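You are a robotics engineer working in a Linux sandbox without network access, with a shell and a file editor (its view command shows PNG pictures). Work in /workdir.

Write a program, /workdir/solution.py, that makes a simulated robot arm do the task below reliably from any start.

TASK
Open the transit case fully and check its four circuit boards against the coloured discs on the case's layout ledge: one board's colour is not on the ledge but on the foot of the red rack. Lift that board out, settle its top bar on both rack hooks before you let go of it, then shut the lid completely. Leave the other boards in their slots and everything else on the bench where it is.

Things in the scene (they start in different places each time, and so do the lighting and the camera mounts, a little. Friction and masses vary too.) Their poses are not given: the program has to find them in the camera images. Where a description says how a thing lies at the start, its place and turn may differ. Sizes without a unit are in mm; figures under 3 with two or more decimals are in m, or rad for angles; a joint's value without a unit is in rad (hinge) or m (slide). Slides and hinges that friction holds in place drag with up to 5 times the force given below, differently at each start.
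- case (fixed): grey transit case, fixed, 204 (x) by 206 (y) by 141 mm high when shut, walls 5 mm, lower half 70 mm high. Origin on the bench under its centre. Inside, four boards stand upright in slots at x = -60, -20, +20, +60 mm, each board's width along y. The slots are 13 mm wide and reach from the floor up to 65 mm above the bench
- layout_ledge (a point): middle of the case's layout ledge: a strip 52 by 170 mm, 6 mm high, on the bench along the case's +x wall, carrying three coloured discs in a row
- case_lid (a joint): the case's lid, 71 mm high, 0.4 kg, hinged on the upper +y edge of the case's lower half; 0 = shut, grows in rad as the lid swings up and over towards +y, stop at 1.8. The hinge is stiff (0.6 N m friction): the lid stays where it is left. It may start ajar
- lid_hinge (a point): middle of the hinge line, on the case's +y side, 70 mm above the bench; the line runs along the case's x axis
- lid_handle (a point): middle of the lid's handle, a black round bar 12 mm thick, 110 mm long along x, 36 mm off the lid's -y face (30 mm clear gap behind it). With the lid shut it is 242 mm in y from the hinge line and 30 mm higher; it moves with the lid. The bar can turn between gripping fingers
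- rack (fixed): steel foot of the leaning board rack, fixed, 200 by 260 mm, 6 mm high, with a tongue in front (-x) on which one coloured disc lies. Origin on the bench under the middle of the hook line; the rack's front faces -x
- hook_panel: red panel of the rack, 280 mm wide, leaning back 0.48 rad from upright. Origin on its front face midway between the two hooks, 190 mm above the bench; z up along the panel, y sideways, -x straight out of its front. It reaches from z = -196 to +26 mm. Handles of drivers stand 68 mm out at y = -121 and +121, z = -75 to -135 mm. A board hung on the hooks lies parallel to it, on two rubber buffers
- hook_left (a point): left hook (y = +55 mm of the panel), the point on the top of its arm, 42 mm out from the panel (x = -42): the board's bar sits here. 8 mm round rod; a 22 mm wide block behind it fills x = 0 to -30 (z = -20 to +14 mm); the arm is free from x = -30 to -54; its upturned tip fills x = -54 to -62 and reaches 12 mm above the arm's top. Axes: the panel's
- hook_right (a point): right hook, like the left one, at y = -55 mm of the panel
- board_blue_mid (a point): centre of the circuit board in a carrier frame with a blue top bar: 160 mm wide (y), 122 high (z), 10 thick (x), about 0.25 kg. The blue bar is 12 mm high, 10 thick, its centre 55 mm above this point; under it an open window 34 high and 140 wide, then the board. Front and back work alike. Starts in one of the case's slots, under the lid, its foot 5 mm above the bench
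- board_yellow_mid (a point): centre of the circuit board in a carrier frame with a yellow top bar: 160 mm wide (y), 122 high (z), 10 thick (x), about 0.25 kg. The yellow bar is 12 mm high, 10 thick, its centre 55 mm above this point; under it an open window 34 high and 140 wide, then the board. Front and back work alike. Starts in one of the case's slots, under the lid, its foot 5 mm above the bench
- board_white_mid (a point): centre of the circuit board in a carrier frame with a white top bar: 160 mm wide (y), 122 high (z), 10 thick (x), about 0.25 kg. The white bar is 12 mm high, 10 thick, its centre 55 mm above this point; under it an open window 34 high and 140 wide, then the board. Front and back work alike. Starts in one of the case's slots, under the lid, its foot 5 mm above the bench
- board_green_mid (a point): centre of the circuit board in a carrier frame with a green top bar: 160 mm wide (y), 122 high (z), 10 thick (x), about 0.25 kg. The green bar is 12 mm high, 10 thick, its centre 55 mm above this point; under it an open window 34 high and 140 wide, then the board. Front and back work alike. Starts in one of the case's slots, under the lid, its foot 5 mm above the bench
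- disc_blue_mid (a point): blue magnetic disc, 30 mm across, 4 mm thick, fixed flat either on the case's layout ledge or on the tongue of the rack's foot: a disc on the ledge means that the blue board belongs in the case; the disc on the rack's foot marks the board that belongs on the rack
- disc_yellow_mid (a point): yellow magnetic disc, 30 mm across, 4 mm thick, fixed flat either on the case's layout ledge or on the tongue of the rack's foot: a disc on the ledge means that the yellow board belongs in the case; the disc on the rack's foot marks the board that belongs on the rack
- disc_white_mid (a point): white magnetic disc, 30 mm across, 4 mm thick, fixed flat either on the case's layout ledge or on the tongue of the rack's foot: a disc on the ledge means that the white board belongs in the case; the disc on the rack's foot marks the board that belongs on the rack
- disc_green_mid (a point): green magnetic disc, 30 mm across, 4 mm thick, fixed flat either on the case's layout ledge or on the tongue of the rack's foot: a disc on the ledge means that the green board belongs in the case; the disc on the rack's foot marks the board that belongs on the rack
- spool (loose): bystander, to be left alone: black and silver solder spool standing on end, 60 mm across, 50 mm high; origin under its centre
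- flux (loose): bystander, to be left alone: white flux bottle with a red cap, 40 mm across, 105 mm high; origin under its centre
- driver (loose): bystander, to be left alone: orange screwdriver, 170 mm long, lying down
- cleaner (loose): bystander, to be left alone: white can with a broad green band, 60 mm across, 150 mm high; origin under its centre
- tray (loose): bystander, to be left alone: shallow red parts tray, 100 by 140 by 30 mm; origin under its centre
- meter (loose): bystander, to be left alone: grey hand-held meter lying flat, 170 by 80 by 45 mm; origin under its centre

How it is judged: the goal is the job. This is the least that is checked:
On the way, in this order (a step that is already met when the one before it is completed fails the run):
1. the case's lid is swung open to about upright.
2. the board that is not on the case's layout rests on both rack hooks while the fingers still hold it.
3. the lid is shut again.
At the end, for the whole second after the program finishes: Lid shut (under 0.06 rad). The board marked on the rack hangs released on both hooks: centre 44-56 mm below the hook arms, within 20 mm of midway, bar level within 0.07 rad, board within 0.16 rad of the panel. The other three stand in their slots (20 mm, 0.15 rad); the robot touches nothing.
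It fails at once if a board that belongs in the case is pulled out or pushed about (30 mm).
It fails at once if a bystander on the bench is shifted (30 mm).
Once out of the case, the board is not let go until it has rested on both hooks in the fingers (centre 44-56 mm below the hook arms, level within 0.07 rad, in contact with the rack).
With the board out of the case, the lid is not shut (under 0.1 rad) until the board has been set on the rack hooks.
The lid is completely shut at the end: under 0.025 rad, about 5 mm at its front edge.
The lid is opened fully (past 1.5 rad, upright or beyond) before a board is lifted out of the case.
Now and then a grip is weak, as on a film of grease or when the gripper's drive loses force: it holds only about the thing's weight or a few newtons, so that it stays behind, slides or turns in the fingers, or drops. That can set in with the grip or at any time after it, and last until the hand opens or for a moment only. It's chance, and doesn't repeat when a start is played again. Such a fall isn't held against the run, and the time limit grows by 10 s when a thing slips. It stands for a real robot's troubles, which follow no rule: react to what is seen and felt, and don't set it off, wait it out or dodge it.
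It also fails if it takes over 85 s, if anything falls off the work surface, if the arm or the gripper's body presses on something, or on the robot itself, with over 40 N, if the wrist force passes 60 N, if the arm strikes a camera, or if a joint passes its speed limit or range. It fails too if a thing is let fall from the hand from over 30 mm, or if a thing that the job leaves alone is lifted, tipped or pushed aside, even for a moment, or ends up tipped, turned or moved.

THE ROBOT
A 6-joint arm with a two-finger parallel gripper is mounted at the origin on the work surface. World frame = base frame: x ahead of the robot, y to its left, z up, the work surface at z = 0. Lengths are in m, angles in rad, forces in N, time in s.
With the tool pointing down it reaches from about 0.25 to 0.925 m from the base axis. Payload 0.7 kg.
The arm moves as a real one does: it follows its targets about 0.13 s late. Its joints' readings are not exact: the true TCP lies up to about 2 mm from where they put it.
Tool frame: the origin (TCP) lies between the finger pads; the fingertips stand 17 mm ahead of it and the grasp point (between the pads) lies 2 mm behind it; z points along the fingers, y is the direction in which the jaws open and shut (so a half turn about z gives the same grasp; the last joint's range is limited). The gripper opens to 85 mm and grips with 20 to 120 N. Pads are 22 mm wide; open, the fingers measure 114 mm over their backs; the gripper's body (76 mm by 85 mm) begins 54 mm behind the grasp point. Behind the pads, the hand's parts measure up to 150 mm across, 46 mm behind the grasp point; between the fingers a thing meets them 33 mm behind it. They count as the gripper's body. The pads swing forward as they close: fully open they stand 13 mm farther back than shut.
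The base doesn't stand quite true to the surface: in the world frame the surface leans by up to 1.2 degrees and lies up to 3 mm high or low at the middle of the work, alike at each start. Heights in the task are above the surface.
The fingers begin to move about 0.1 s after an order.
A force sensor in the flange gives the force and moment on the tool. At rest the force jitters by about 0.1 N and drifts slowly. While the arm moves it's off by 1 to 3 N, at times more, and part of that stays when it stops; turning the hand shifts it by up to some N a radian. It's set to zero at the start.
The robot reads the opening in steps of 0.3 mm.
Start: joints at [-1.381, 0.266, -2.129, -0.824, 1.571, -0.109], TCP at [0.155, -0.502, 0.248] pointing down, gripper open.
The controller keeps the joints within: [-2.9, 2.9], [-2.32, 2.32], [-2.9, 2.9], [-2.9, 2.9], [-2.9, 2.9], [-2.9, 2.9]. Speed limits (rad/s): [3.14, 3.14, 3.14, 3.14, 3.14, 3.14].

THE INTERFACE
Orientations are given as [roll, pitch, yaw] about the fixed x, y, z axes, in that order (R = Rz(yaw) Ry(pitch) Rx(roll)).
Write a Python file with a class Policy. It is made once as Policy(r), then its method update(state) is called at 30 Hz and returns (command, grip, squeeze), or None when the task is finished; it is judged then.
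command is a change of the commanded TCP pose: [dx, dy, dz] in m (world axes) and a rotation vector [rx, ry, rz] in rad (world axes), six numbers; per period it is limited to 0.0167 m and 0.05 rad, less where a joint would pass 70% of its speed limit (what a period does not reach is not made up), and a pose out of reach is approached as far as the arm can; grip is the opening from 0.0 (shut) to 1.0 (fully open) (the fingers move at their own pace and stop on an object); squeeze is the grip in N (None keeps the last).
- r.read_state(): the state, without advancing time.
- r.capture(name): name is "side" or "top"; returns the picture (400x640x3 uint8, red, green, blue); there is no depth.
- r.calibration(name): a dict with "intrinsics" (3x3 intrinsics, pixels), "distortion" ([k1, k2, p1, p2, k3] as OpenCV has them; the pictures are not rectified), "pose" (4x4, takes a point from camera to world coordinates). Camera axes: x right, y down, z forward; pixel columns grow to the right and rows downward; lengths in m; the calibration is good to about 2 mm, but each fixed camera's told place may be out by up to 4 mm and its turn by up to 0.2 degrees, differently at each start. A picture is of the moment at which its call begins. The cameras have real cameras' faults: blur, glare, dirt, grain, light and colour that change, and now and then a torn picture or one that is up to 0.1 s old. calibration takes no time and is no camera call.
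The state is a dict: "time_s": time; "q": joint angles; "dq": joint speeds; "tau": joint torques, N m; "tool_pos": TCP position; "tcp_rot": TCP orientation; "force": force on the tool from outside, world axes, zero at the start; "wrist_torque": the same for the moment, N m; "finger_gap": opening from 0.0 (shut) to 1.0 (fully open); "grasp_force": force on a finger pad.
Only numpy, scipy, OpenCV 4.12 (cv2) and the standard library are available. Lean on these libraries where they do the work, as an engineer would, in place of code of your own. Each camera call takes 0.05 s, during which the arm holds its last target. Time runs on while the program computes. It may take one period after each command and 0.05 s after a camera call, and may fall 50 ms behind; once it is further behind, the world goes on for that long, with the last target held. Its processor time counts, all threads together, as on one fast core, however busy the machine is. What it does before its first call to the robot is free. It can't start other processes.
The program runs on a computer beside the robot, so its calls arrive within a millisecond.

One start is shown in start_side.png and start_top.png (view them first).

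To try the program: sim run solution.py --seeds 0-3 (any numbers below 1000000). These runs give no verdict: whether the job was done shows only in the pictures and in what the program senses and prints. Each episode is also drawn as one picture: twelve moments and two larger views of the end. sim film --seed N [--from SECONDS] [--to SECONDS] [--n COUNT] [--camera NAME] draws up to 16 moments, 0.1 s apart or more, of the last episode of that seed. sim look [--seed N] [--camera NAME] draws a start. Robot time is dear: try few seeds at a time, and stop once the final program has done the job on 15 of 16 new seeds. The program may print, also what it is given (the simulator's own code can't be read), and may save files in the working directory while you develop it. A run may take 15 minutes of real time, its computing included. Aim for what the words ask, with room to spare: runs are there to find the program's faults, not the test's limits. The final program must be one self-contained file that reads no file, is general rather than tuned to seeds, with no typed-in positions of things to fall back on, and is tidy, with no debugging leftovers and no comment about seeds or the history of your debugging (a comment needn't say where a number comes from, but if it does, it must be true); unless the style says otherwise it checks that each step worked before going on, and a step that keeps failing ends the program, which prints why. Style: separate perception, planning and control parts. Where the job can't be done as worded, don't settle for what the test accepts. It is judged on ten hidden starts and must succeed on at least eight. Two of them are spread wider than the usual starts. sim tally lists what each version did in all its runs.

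View /workdir/start_side.png

View /workdir/start_top.png

```bash
cd /workdir; ls -la; sim --help; sim run --help; sim look --help; sim film --help; nproc; python3 -c "import matplotlib"
```

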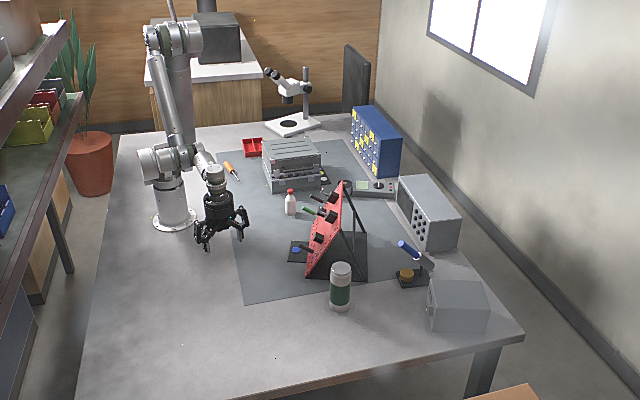

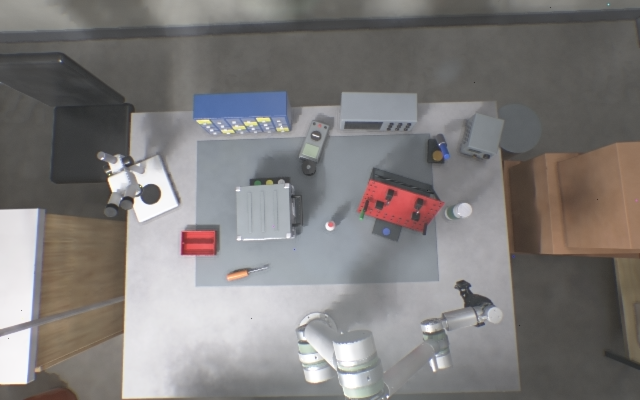

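```text
total 648
drwxr-xr-x  3 agent agent   4096 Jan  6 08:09 .
drwxr-xr-x 23 root  root    4096 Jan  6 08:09 ..
drwxr-xr-x  2 agent agent   4096 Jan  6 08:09 pics
-rw-r--r--  1 agent agent 382593 Jan  1  1970 start_side.png
-rw-r--r--  1 agent agent 266213 Jan  1  1970 start_top.png
usage: sim [-h] {run,look,film,tally} ...

positional arguments:
  {run,look,film,tally}

options:
  -h, --help            show this help message and exit
usage: sim run [-h] [--seeds SEEDS] [--film] program

positional arguments:
  program

options:
  -h, --help     show this help message and exit
  --seeds SEEDS
  --film
usage: sim look [-h] [--seed SEED] [--camera CAMERA]

options:
  -h, --help       show this help message and exit
  --seed SEED
  --camera CAMERA
usage: sim film [-h] [--seed SEED] [--from START] [--to STOP] [--n N]
                [--camera CAMERA]

options:
  -h, --help       show this help message and exit
  --seed SEED
  --from START
  --to STOP
  --n N
  --camera CAMERA
4
Traceback (most recent call last):
  File "<string>", line 1, in <module>
    import matplotlib
ModuleNotFoundError: No module named 'matplotlib'
```

```bash
cd /workdir; cat > cap.py <<'E'
import numpy as np, cv2, pickle, os, time
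class Policy:
    def __init__(s,r):
        s.r=r
        d={'cal':{n:r.calibration(n) for n in('side','top')},'state':r.read_state()}
        d['img']={n:[r.capture(n) for i in range(4)] for n in('side','top')}
        os.makedirs('d',exist_ok=True)
        k=len([f for f in os.listdir('d') if f.startswith('s')])
        pickle.dump(d,open('d/s%d.pk'%k,'wb'))
        np.set_printoptions(precision=4,suppress=True)
        print(k,d['cal'],d['state'])
    def update(s,st): return None
E
time sim run cap.py --seeds 0-1; ls d pics; sim tally; sim look --seed 2
```

```text
seed 0: ran (1.7 s)
  peaks (forces smoothed over 0.04 s; joint_speed as a share of its limit): {'wrist_N': 0.02, 'joint_speed': 0.0}
  printed:
    0 {'side': {'intrinsics': array([[489.59,   0.  , 316.41],
           [  0.  , 489.59, 177.19],
           [  0.  ,   0.  ,   1.  ]]), 'distortion': array([0., 0., 0., 0., 0.]), 'pose': array([[ 0.9641, -0.1398,  0.2256,  0.1384],
           [-0.2652, -0.4752,  0.839 , -1.5959],
           [-0.0101, -0.8687, -0.4952,  1.0498],
           [ 0.    ,  0.    ,  0.    ,  1.    ]])}, 'top': {'intrinsics': array([[361.6333,   0.    , 319.85  ],
           [  0.    , 361.2167, 198.5417],
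           [  0.    ,   0.    ,   1.    ]]), 'distortion': array([-0.0539,  0.0591, -0.0008,  0.0007, -0.0192]), 'pose': array([[-0.006 , -0.9916,  0.1291,  0.3727],
           [-0.9999,  0.007 ,  0.0077, -0.0697],
           [-0.0085, -0.129 , -0.9916,  1.4951],
           [ 0.    ,  0.    ,  0.    ,  1.    ]])}} {'time_s': 0.0, 'q': array([-1.3811,  0.2662, -2.1291, -0.8231,  1.5708, -0.1091]), 'dq': array([ 0.0004, -0.0004, -0.0015, -0.0018, -0.0013, -0.0003]), 'tau': array([  0.2374, -16.3816,  11.4499,  -2.5679,   0.0078,   0.0179]), 'tool_pos': array([ 0.1545, -0.5014,  0.2478]), 'tcp_rot': array([-3.1415,  0.0013, -1.272 ]), 'force': array([0., 0., 0.]), 'wrist_torque': array([-0.    , -0.0004,  0.0003]), 'grasp_force': 0.0, 'finger_gap': 1.000327868852459}
seed 1: ran (1.7 s)
  peaks (forces smoothed over 0.04 s; joint_speed as a share of its limit): {'wrist_N': 0.02, 'joint_speed': 0.0}
  printed:
    1 {'side': {'intrinsics': array([[489.59,   0.  , 316.41],
           [  0.  , 489.59, 177.19],
           [  0.  ,   0.  ,   1.  ]]), 'distortion': array([0., 0., 0., 0., 0.]), 'pose': array([[ 0.9584, -0.1774,  0.2234,  0.1378],
           [-0.2821, -0.4729,  0.8347, -1.5812],
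           [-0.0425, -0.8631, -0.5033,  1.0652],
           [ 0.    ,  0.    ,  0.    ,  1.    ]])}, 'top': {'intrinsics': array([[361.6333,   0.    , 319.85  ],
           [  0.    , 361.2167, 198.5417],
           [  0.    ,   0.    ,   1.    ]]), 'distortion': array([-0.0539,  0.0591, -0.0008,  0.0007, -0.0192]), 'pose': array([[-0.0205, -0.9906,  0.1351,  0.3572],
           [-0.9997,  0.0219,  0.0089, -0.0604],
           [-0.0117, -0.1349, -0.9908,  1.5188],
           [ 0.    ,  0.    ,  0.    ,  1.    ]])}} {'time_s': 0.0, 'q': array([-1.3811,  0.2662, -2.1291, -0.8231,  1.5708, -0.1091]), 'dq': array([-0.0005,  0.0003, -0.0013, -0.0014,  0.0012,  0.0008]), 'tau': array([  0.2471, -16.4403,  11.472 ,  -2.5612,   0.0572,   0.0416]), 'tool_pos': array([ 0.1545, -0.5014,  0.2478]), 'tcp_rot': array([-3.1415,  0.0013, -1.272 ]), 'force': array([0., 0., 0.]), 'wrist_torque': array([0.0052, 0.0034, 0.0019]), 'grasp_force': 0.0, 'finger_gap': 1.000327868852459}
2 run
d:
s0.pk
s1.pk

pics:
version 1, cap.py: 2 runs, on seeds 0-1; peak wrist force 0 N, highest fall 0 mm, largest shift of a thing to be left alone 0 mm
The program as it stands hasn't run.
picture: /workdir/pics/look_1.png

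real	0m4.263s
user	0m0.026s
sys	0m0.000s
```

```bash
cd /workdir; sim run cap.py --seeds 2-11 | grep -c ran; cat > v.py <<'E'
import pickle,cv2,numpy as np
T=[];S=[]
for k in range(12):
    d=pickle.load(open(f'd/s{k}.pk','rb'))
    T.append(d['img']['top'][0][90:310,160:500]);S.append(d['img']['side'][0][100:320,180:440])
g=lambda L,n:np.vstack([np.hstack(L[i:i+n]) for i in range(0,12,n)])[...,::-1]
cv2.imwrite('t.png',cv2.resize(g(T,3),None,fx=1.7,fy=1.7,interpolation=cv2.INTER_CUBIC))
cv2.imwrite('s.png',cv2.resize(g(S,4),None,fx=1.8,fy=1.8,interpolation=cv2.INTER_CUBIC))
d=pickle.load(open('d/s0.pk','rb'))
m=lambda n:np.mean(d['img'][n],0).astype(np.uint8)[...,::-1]
cv2.imwrite('t0.png',cv2.resize(m('top')[140:270,210:470],None,fx=7,fy=7,interpolation=cv2.INTER_CUBIC))
cv2.imwrite('s0.png',cv2.resize(m('side')[120:300,230:410],None,fx=7,fy=7,interpolation=cv2.INTER_CUBIC))
E
python3 v.py
```

View /workdir/t.png

View /workdir/s.png

View /workdir/t0.png

View /workdir/s0.png

```text
10
```

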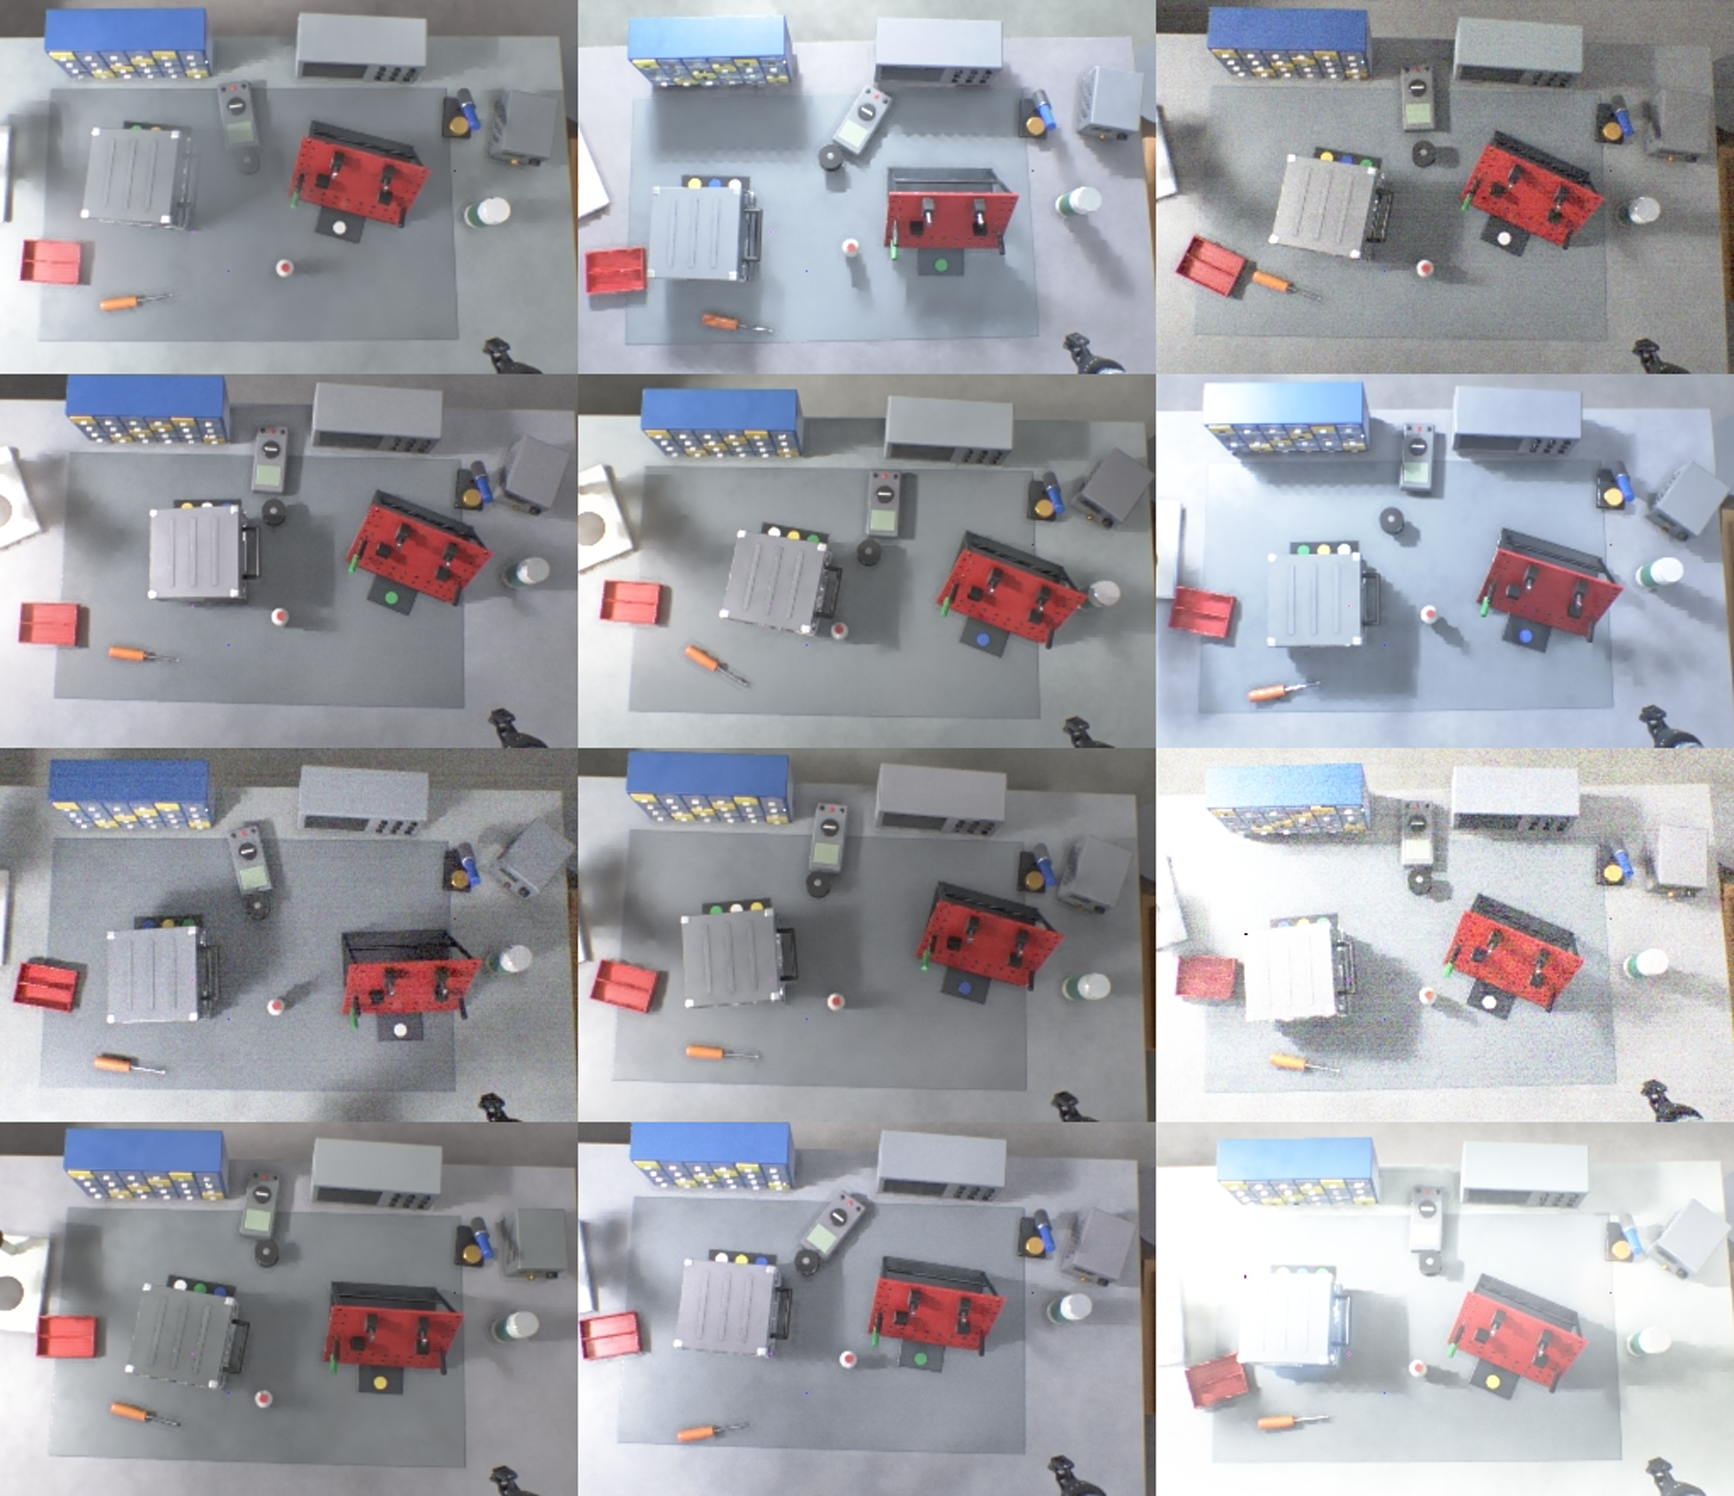

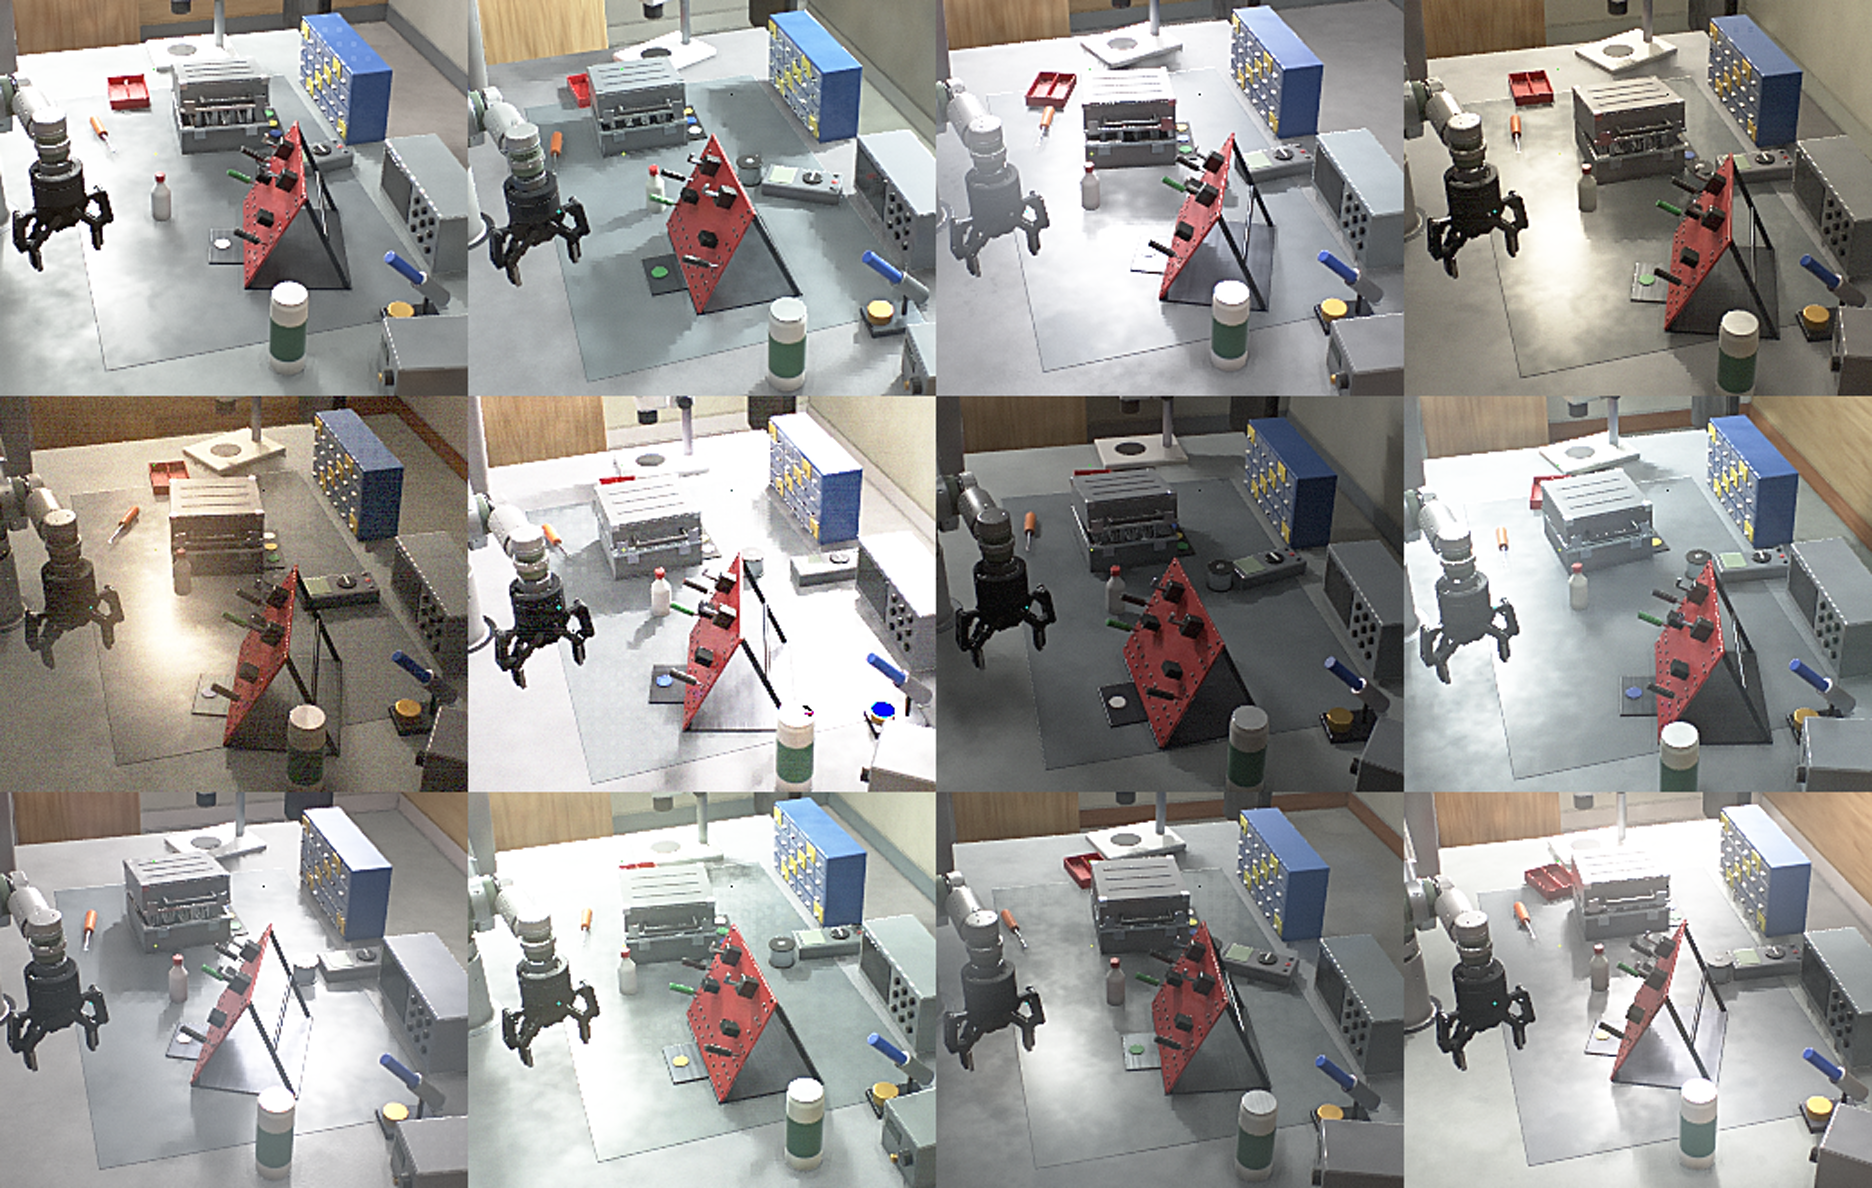

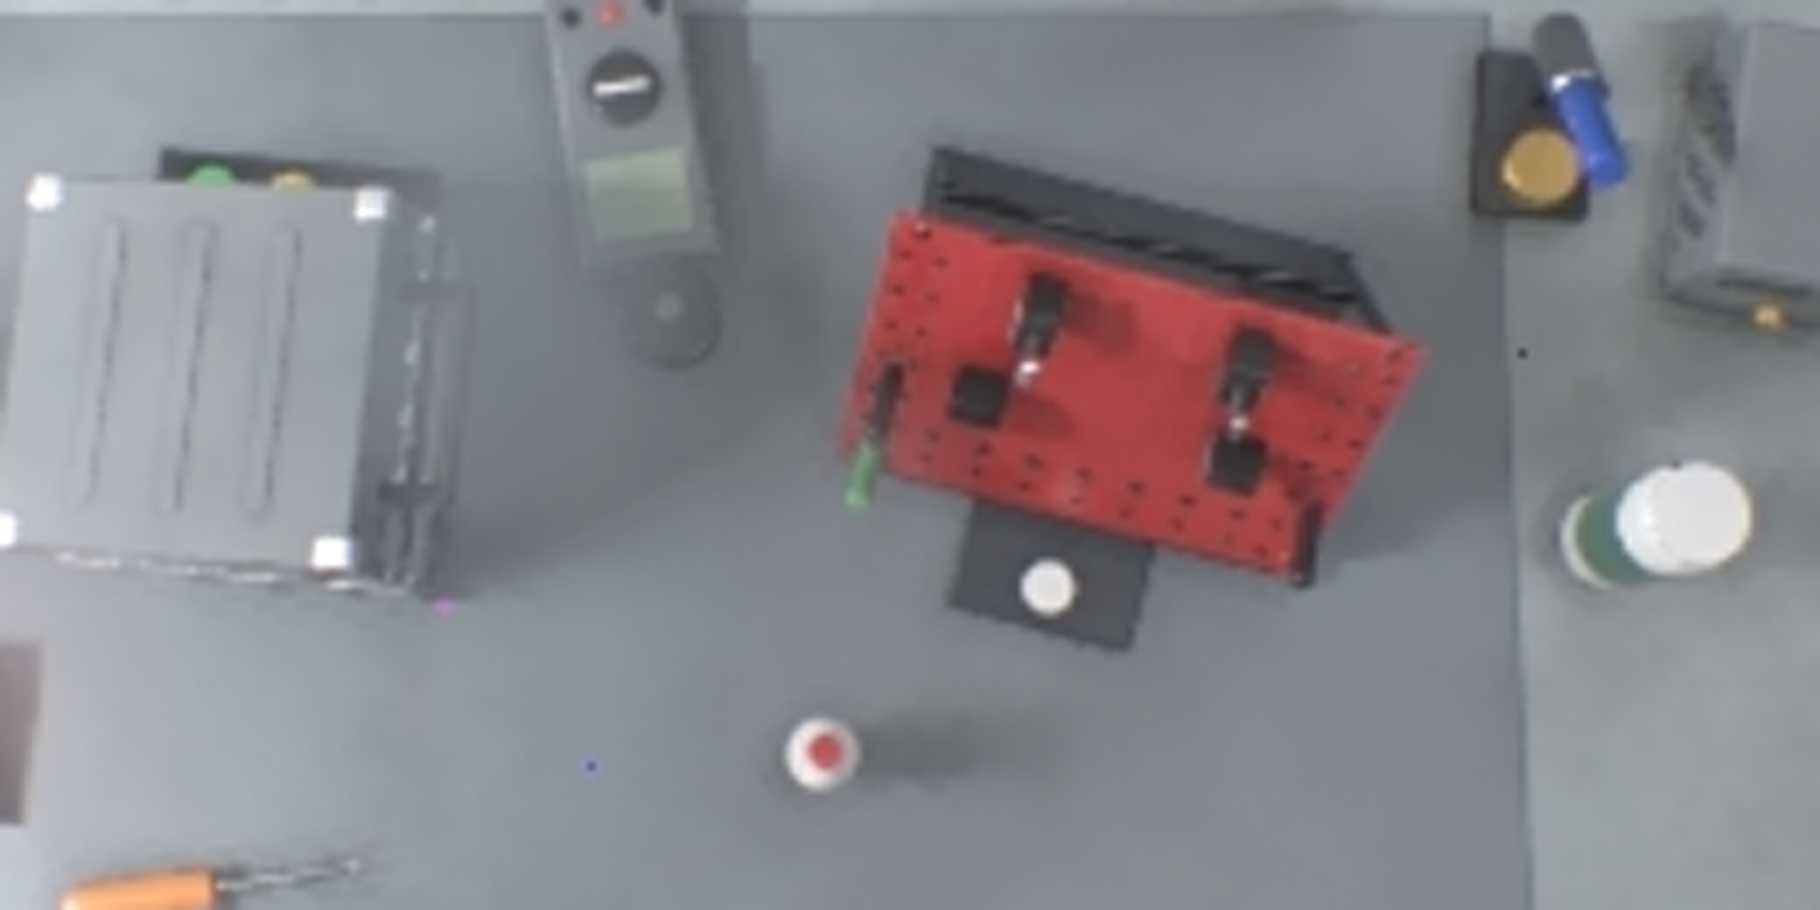

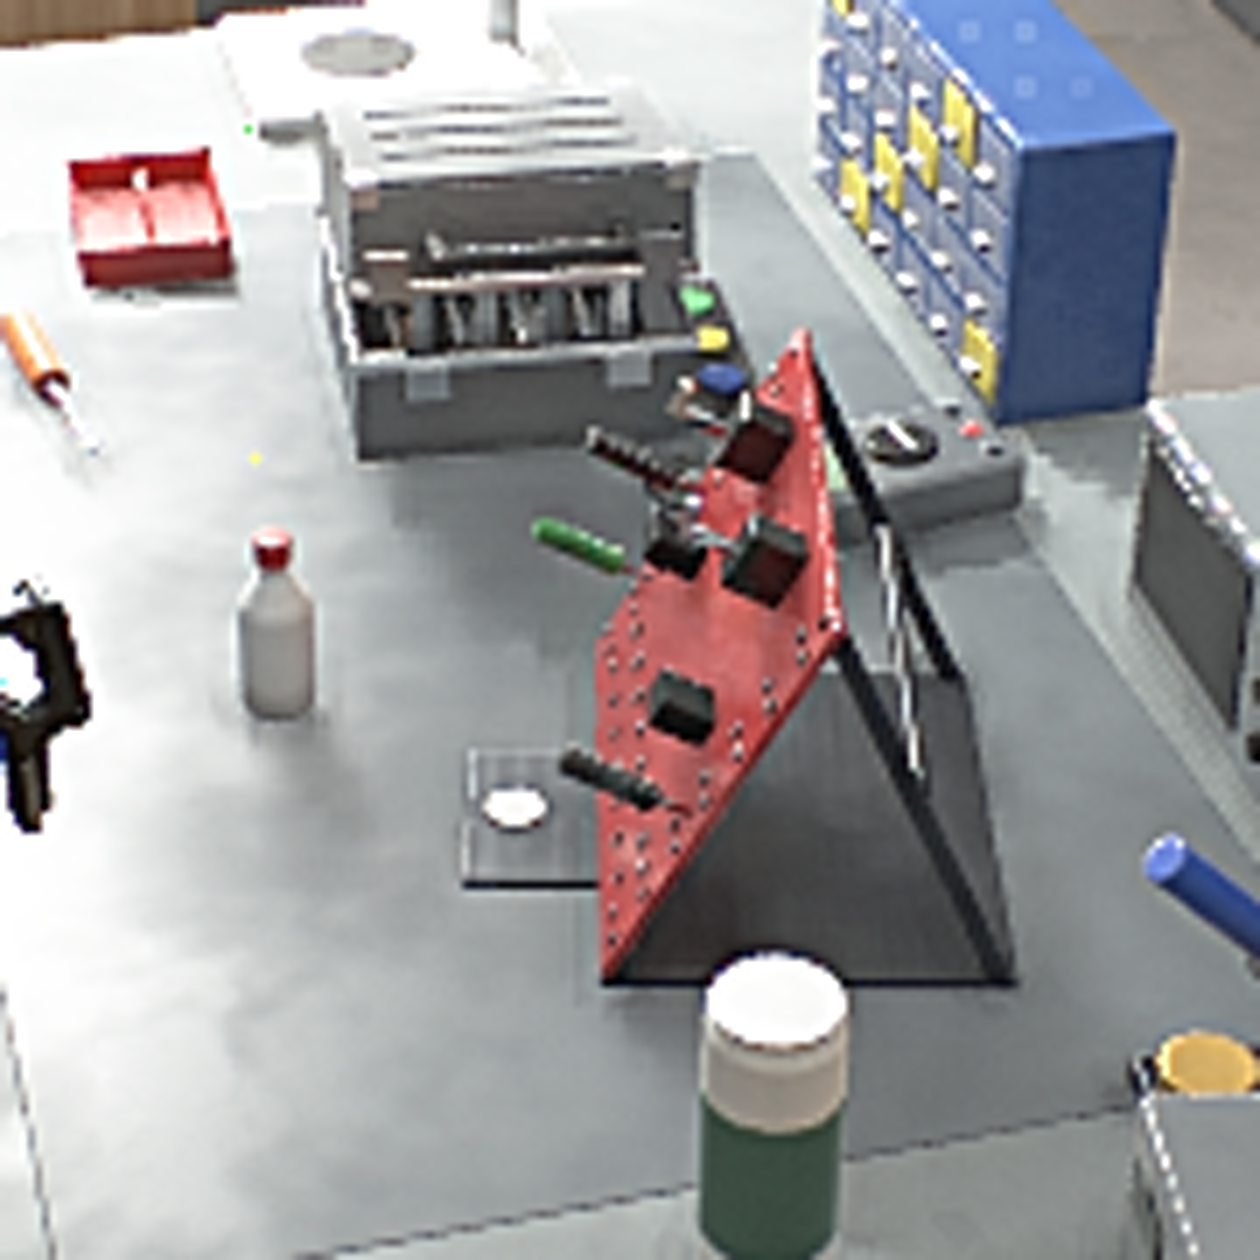

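```bash
cd /workdir; sim look --camera foo; cat > v.py <<'E'
import pickle,cv2,numpy as np
T=[];S=[]
for k in range(12):
    d=pickle.load(open(f'd/s{k}.pk','rb'))
    m=lambda n:np.mean(d['img'][n],0).astype(np.uint8)
    T.append(m('top')[150:270,195:315]);S.append(m('side')[120:210,245:345])
    print(k,[int(i.mean()) for i in d['img']['top']],[int(i.mean()) for i in d['img']['side']])
g=lambda L,n:np.vstack([np.hstack(L[i:i+n]) for i in range(0,12,n)])[...,::-1]
cv2.imwrite('t.png',cv2.resize(g(T,4),None,fx=4,fy=4,interpolation=cv2.INTER_CUBIC))
cv2.imwrite('s.png',cv2.resize(g(S,4),None,fx=4.8,fy=4.8,interpolation=cv2.INTER_CUBIC))
E
python3 v.py
```

View /workdir/t.png

View /workdir/s.png

View /workdir/pics/look_1.png

```text
0 [138, 138, 138, 138] [148, 148, 148, 148]
1 [162, 162, 162, 162] [144, 144, 145, 143]
2 [129, 129, 128, 129] [139, 139, 139, 139]
3 [129, 129, 129, 129] [112, 112, 112, 112]
4 [132, 133, 131, 133] [97, 97, 98, 97]
5 [170, 170, 170, 170] [191, 191, 192, 191]
6 [131, 134, 131, 132] [84, 81, 84, 84]
7 [120, 123, 121, 121] [144, 144, 144, 144]
8 [196, 196, 196, 196] [131, 132, 131, 131]
9 [129, 129, 129, 129] [172, 172, 173, 172]
10 [147, 147, 147, 147] [112, 116, 113, 113]
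11 [216, 208, 220, 213] [136, 143, 143, 136]
refused: cameras: side, top
```

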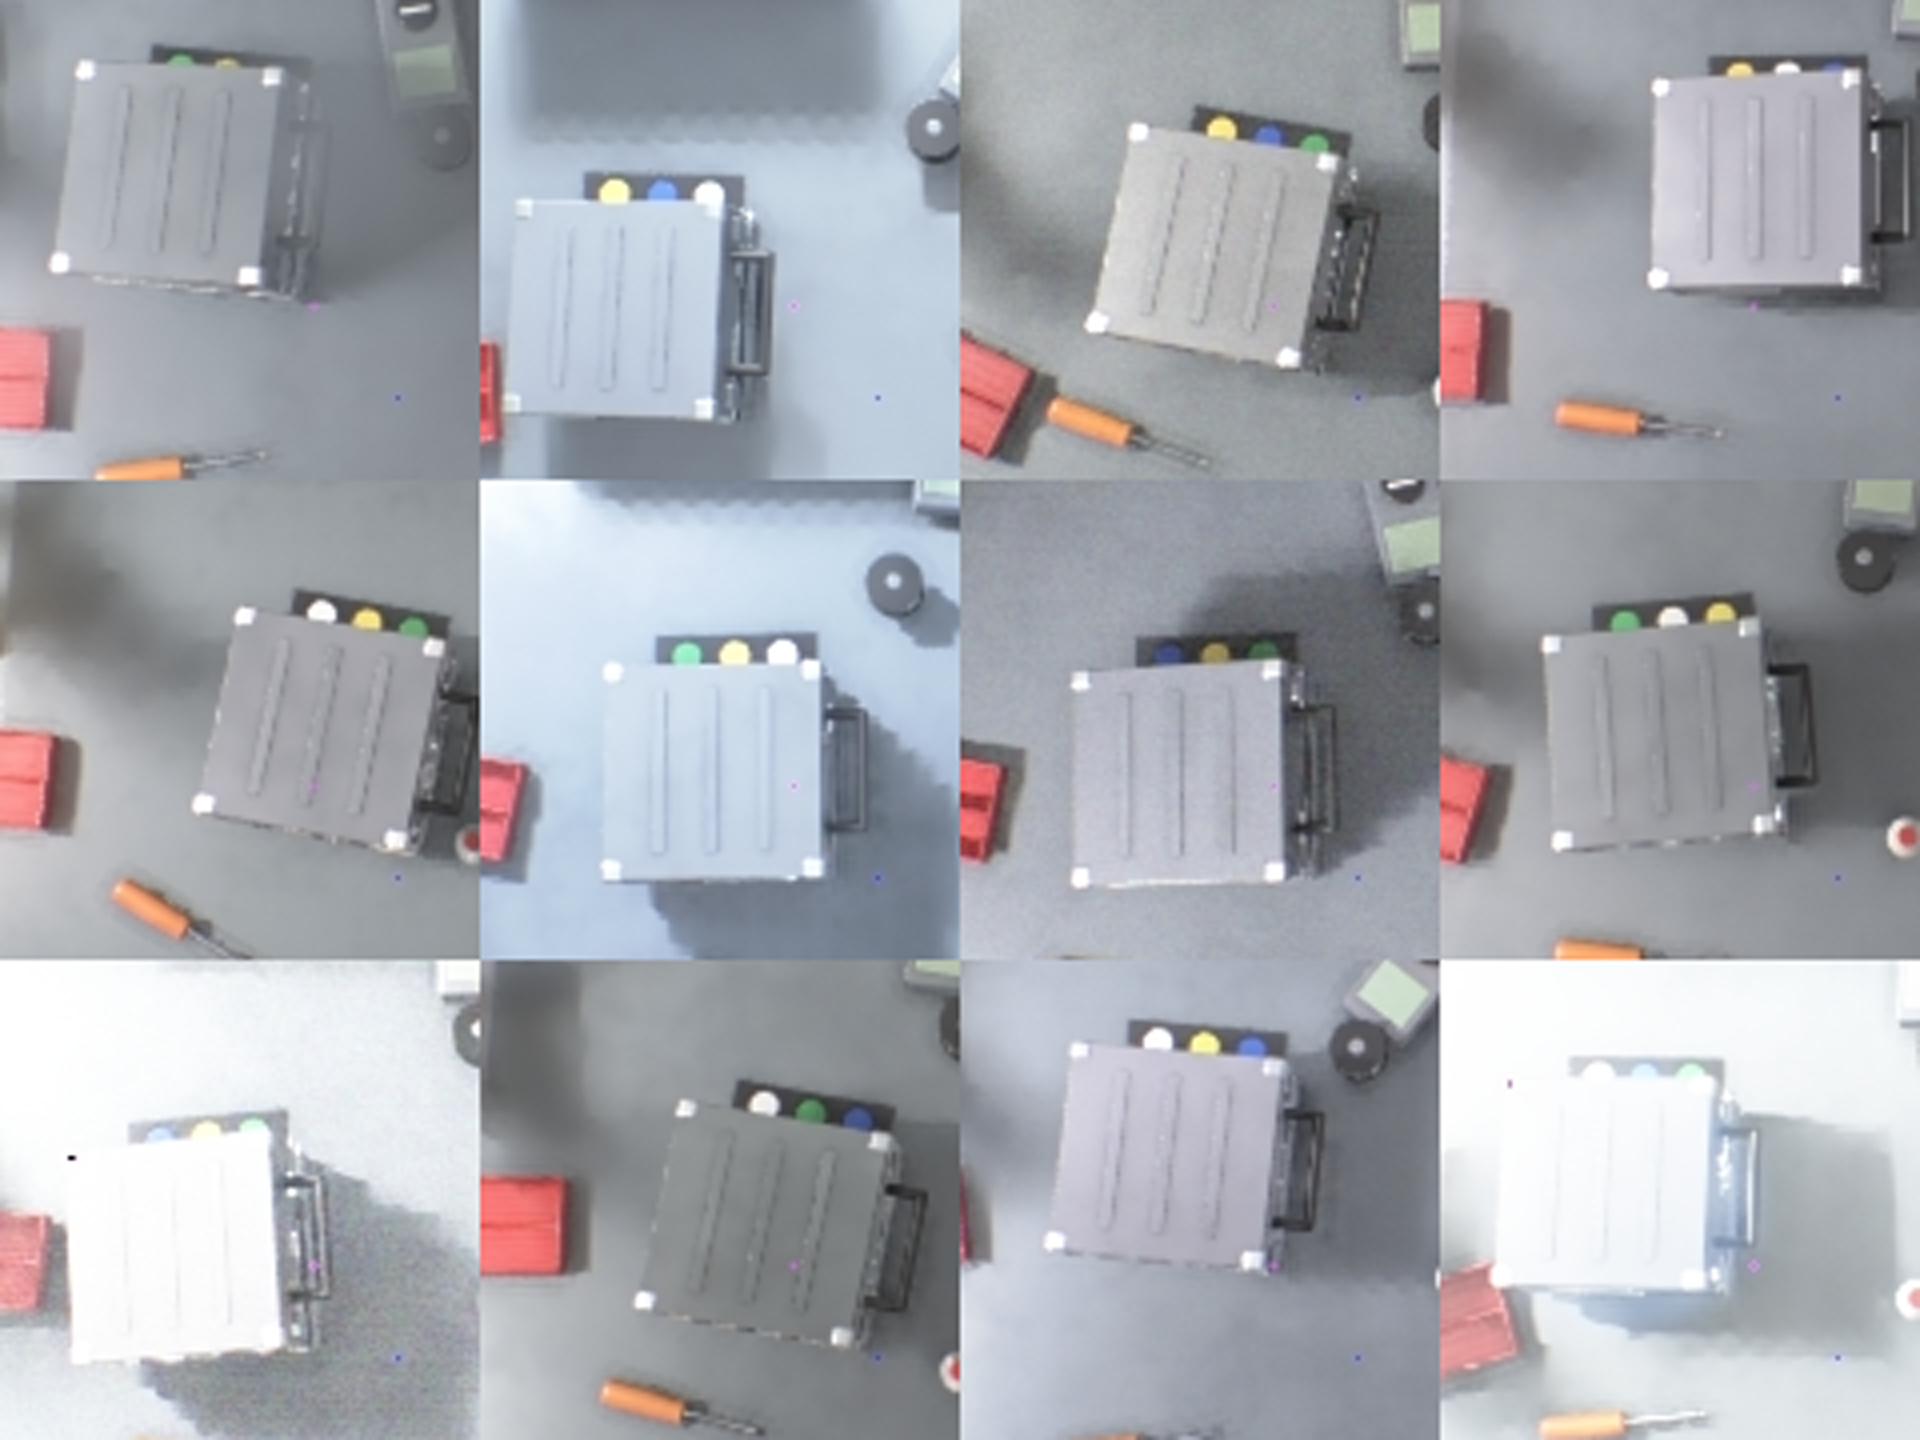

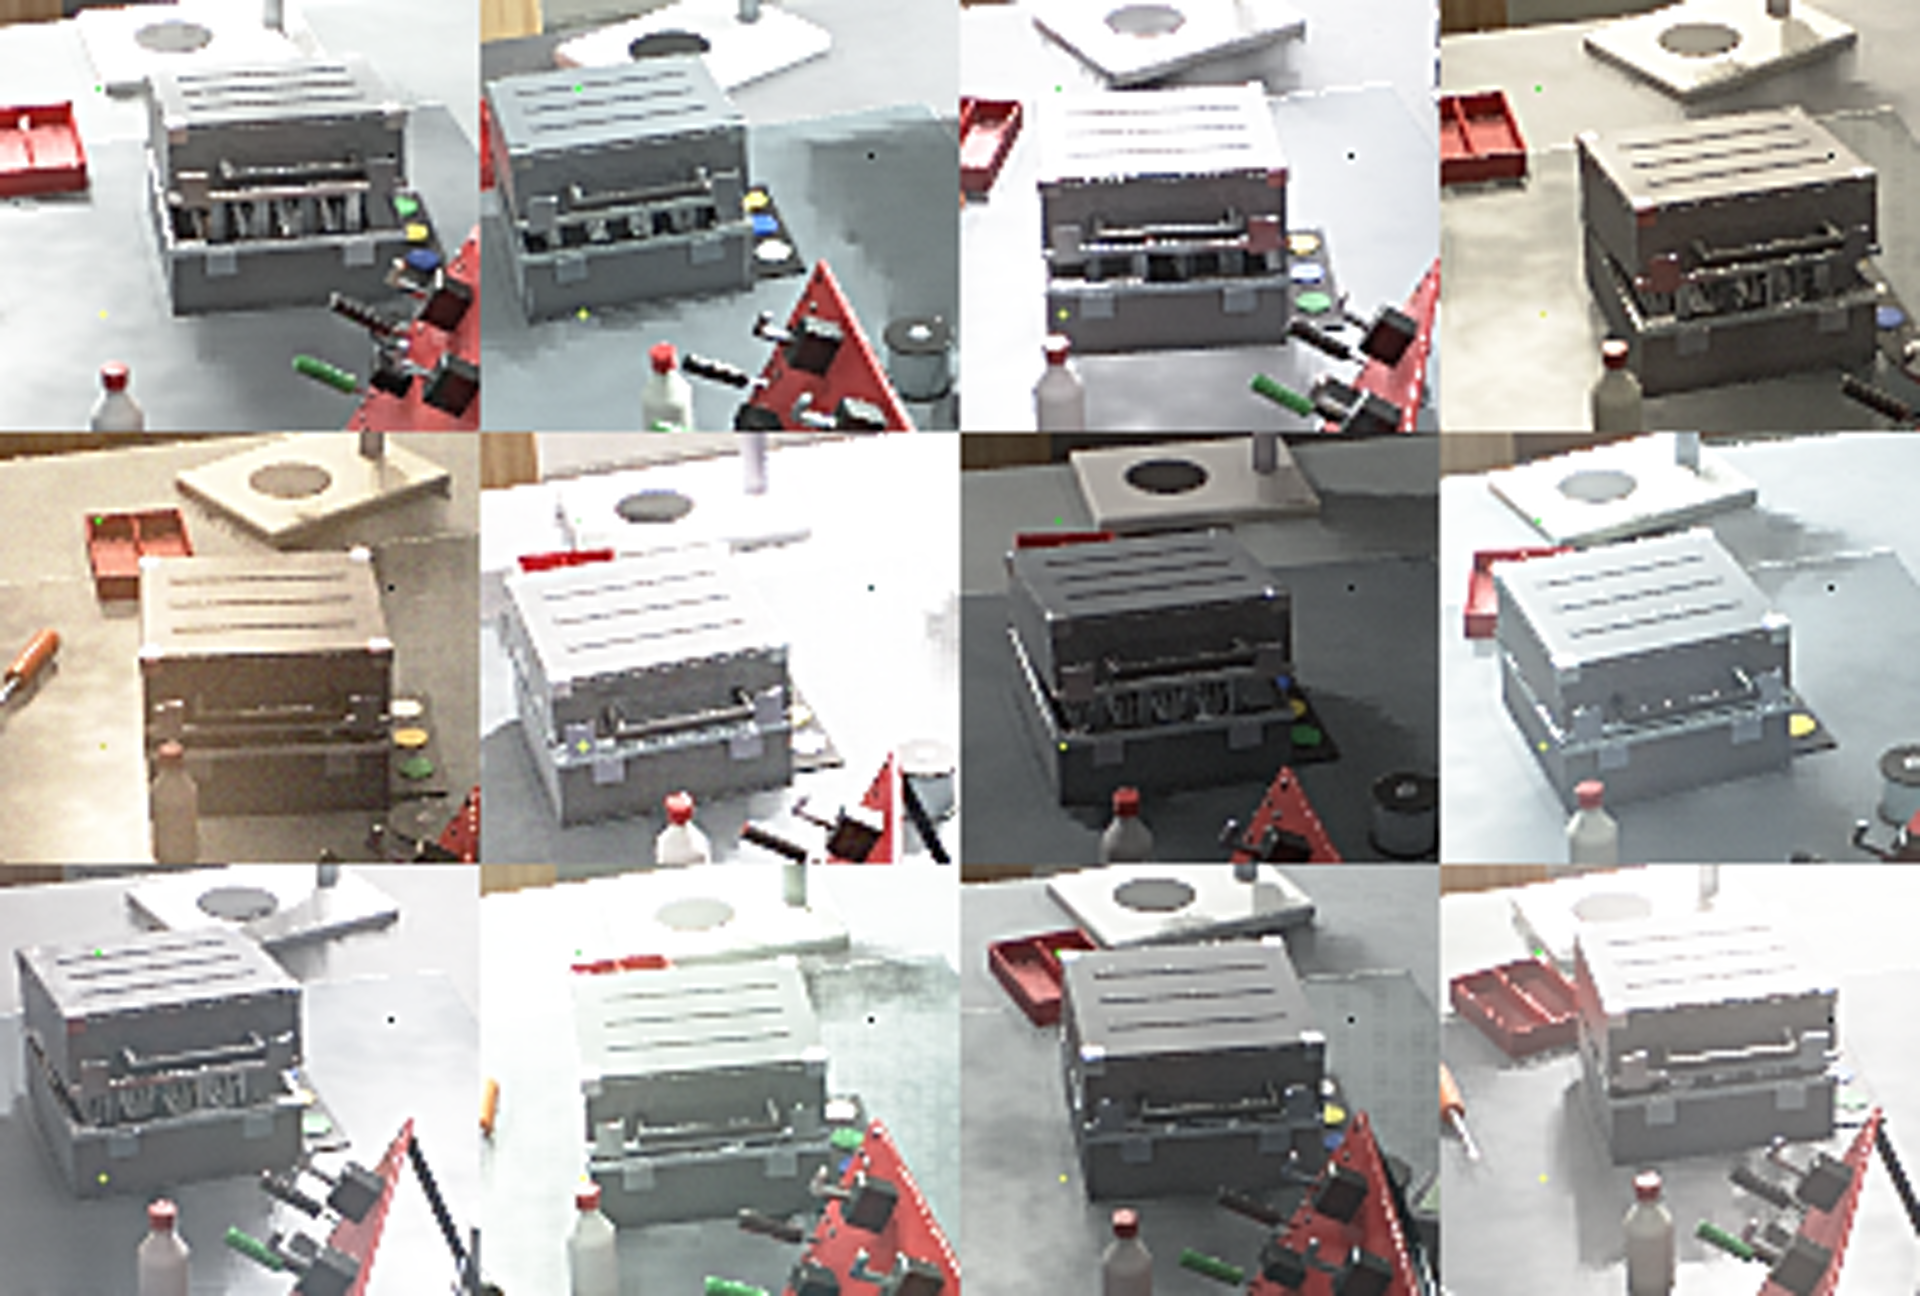

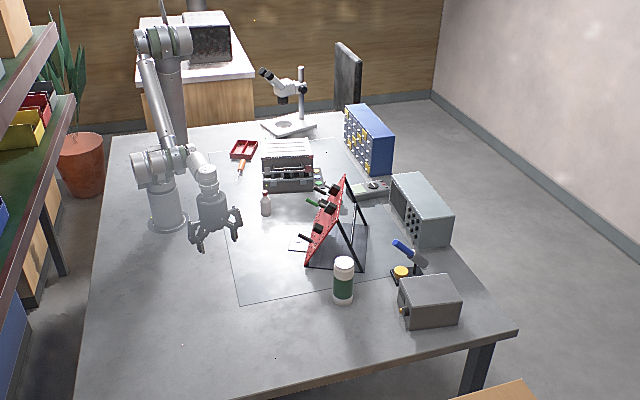

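```bash
cd /workdir; cat > per0.py <<'E'
import numpy as np, cv2, pickle
from scipy.spatial.transform import Rotation as Rot
class Cam:
    def __init__(s,c):
        s.K=np.array(c['intrinsics']);s.D=np.array(c['distortion']);T=np.array(c['pose']);s.R=T[:3,:3];s.t=T[:3,3]
    def project(s,P):
        p=(P-s.t)@s.R;x=p[...,0]/p[...,2];y=p[...,1]/p[...,2];k1,k2,p1,p2,k3=s.D
        r=x*x+y*y;f=1+r*(k1+r*(k2+r*k3))
        return np.stack([s.K[0,0]*(x*f+2*p1*x*y+p2*(r+2*x*x))+s.K[0,2],s.K[1,1]*(y*f+p1*(r+2*y*y)+2*p2*x*y)+s.K[1,2]],-1)
    def ray(s,uv):
        n=cv2.undistortPoints(np.array(uv,float).reshape(-1,1,2),s.K,s.D).reshape(-1,2)
        return np.c_[n,np.ones(len(n))]@s.R.T
    def at(s,uv,z):
        d=s.ray(uv);return s.t+d*((z-s.t[2])/d[:,2])[:,None]
def load(k):
    d=pickle.load(open(f'd/s{k}.pk','rb'))
    return {n:Cam(d['cal'][n]) for n in d['cal']},{n:np.median(d['img'][n],0).astype(np.float32) for n in d['cal']}
def rect(cam,img,O,U,V,us,vs):
    P=O+us[None,:,None]*U+vs[:,None,None]*V
    uv=cam.project(P).astype(np.float32)
    return cv2.remap(img,uv[...,0],uv[...,1],cv2.INTER_CUBIC)
E
cat > a.py <<'E'
from per0 import *
from scipy.optimize import least_squares
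# corner caps -> rough lid pose
for k in (0,1,2,3,4,5,6,7,9,10):
    c,im=load(k)
    g=im['top'].mean(2); t=cv2.morphologyEx(g,cv2.MORPH_TOPHAT,np.ones((9,9)))
    pts={0:[(85,70),(272,76),(249,276),(59,262)],1:[(525,208),(714,212),(704,406),(513,402)],2:[(1138,132),(1327,162),(1289,357),(1097,322)],3:[(1661,87),(1850,77),(1850,275),(1658,278)],4:[(244,616),(434,648),(396,838),(203,803)],5:[(612,672),(810,669),(812,868),(611,869)],6:[(1080,681),(1274,669),(1275,872),(1080,877)],7:[(1551,645),(1748,627),(1764,823),(1562,840)],9:[(686,1108),(880,1140),(842,1336),(645,1300)],10:[(1078,1050),(1274,1067),(1252,1260),(1055,1241)]}[k]
    uv=(np.array(pts)%480+.5)/4-.5+[195,150]
    P=c['top'].at(uv,.141);print(k,P.mean(0).round(3),np.linalg.norm(P-np.roll(P,1,0),axis=1).round(4))
E
python3 a.py
```

```text
0 [0.576 0.259 0.141] [0.1862 0.1811 0.1927 0.1815]
1 [0.446 0.306 0.141] [0.1866 0.1846 0.1856 0.1834]
2 [0.501 0.179 0.141] [0.1872 0.186  0.1908 0.1867]
3 [0.543 0.147 0.141] [0.1862 0.1846 0.1924 0.1848]
4 [0.503 0.137 0.141] [0.1856 0.1886 0.1864 0.1889]
5 [0.454 0.201 0.141] [0.1871 0.1896 0.1887 0.1895]
6 [0.457 0.209 0.141] [0.1865 0.1868 0.1926 0.1848]
7 [0.483 0.202 0.141] [0.1864 0.1893 0.1879 0.1912]
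9 [0.481 0.17  0.141] [0.1871 0.1899 0.1889 0.1902]
10 [0.522 0.226 0.141] [0.1868 0.1923 0.1878 0.1912]
```

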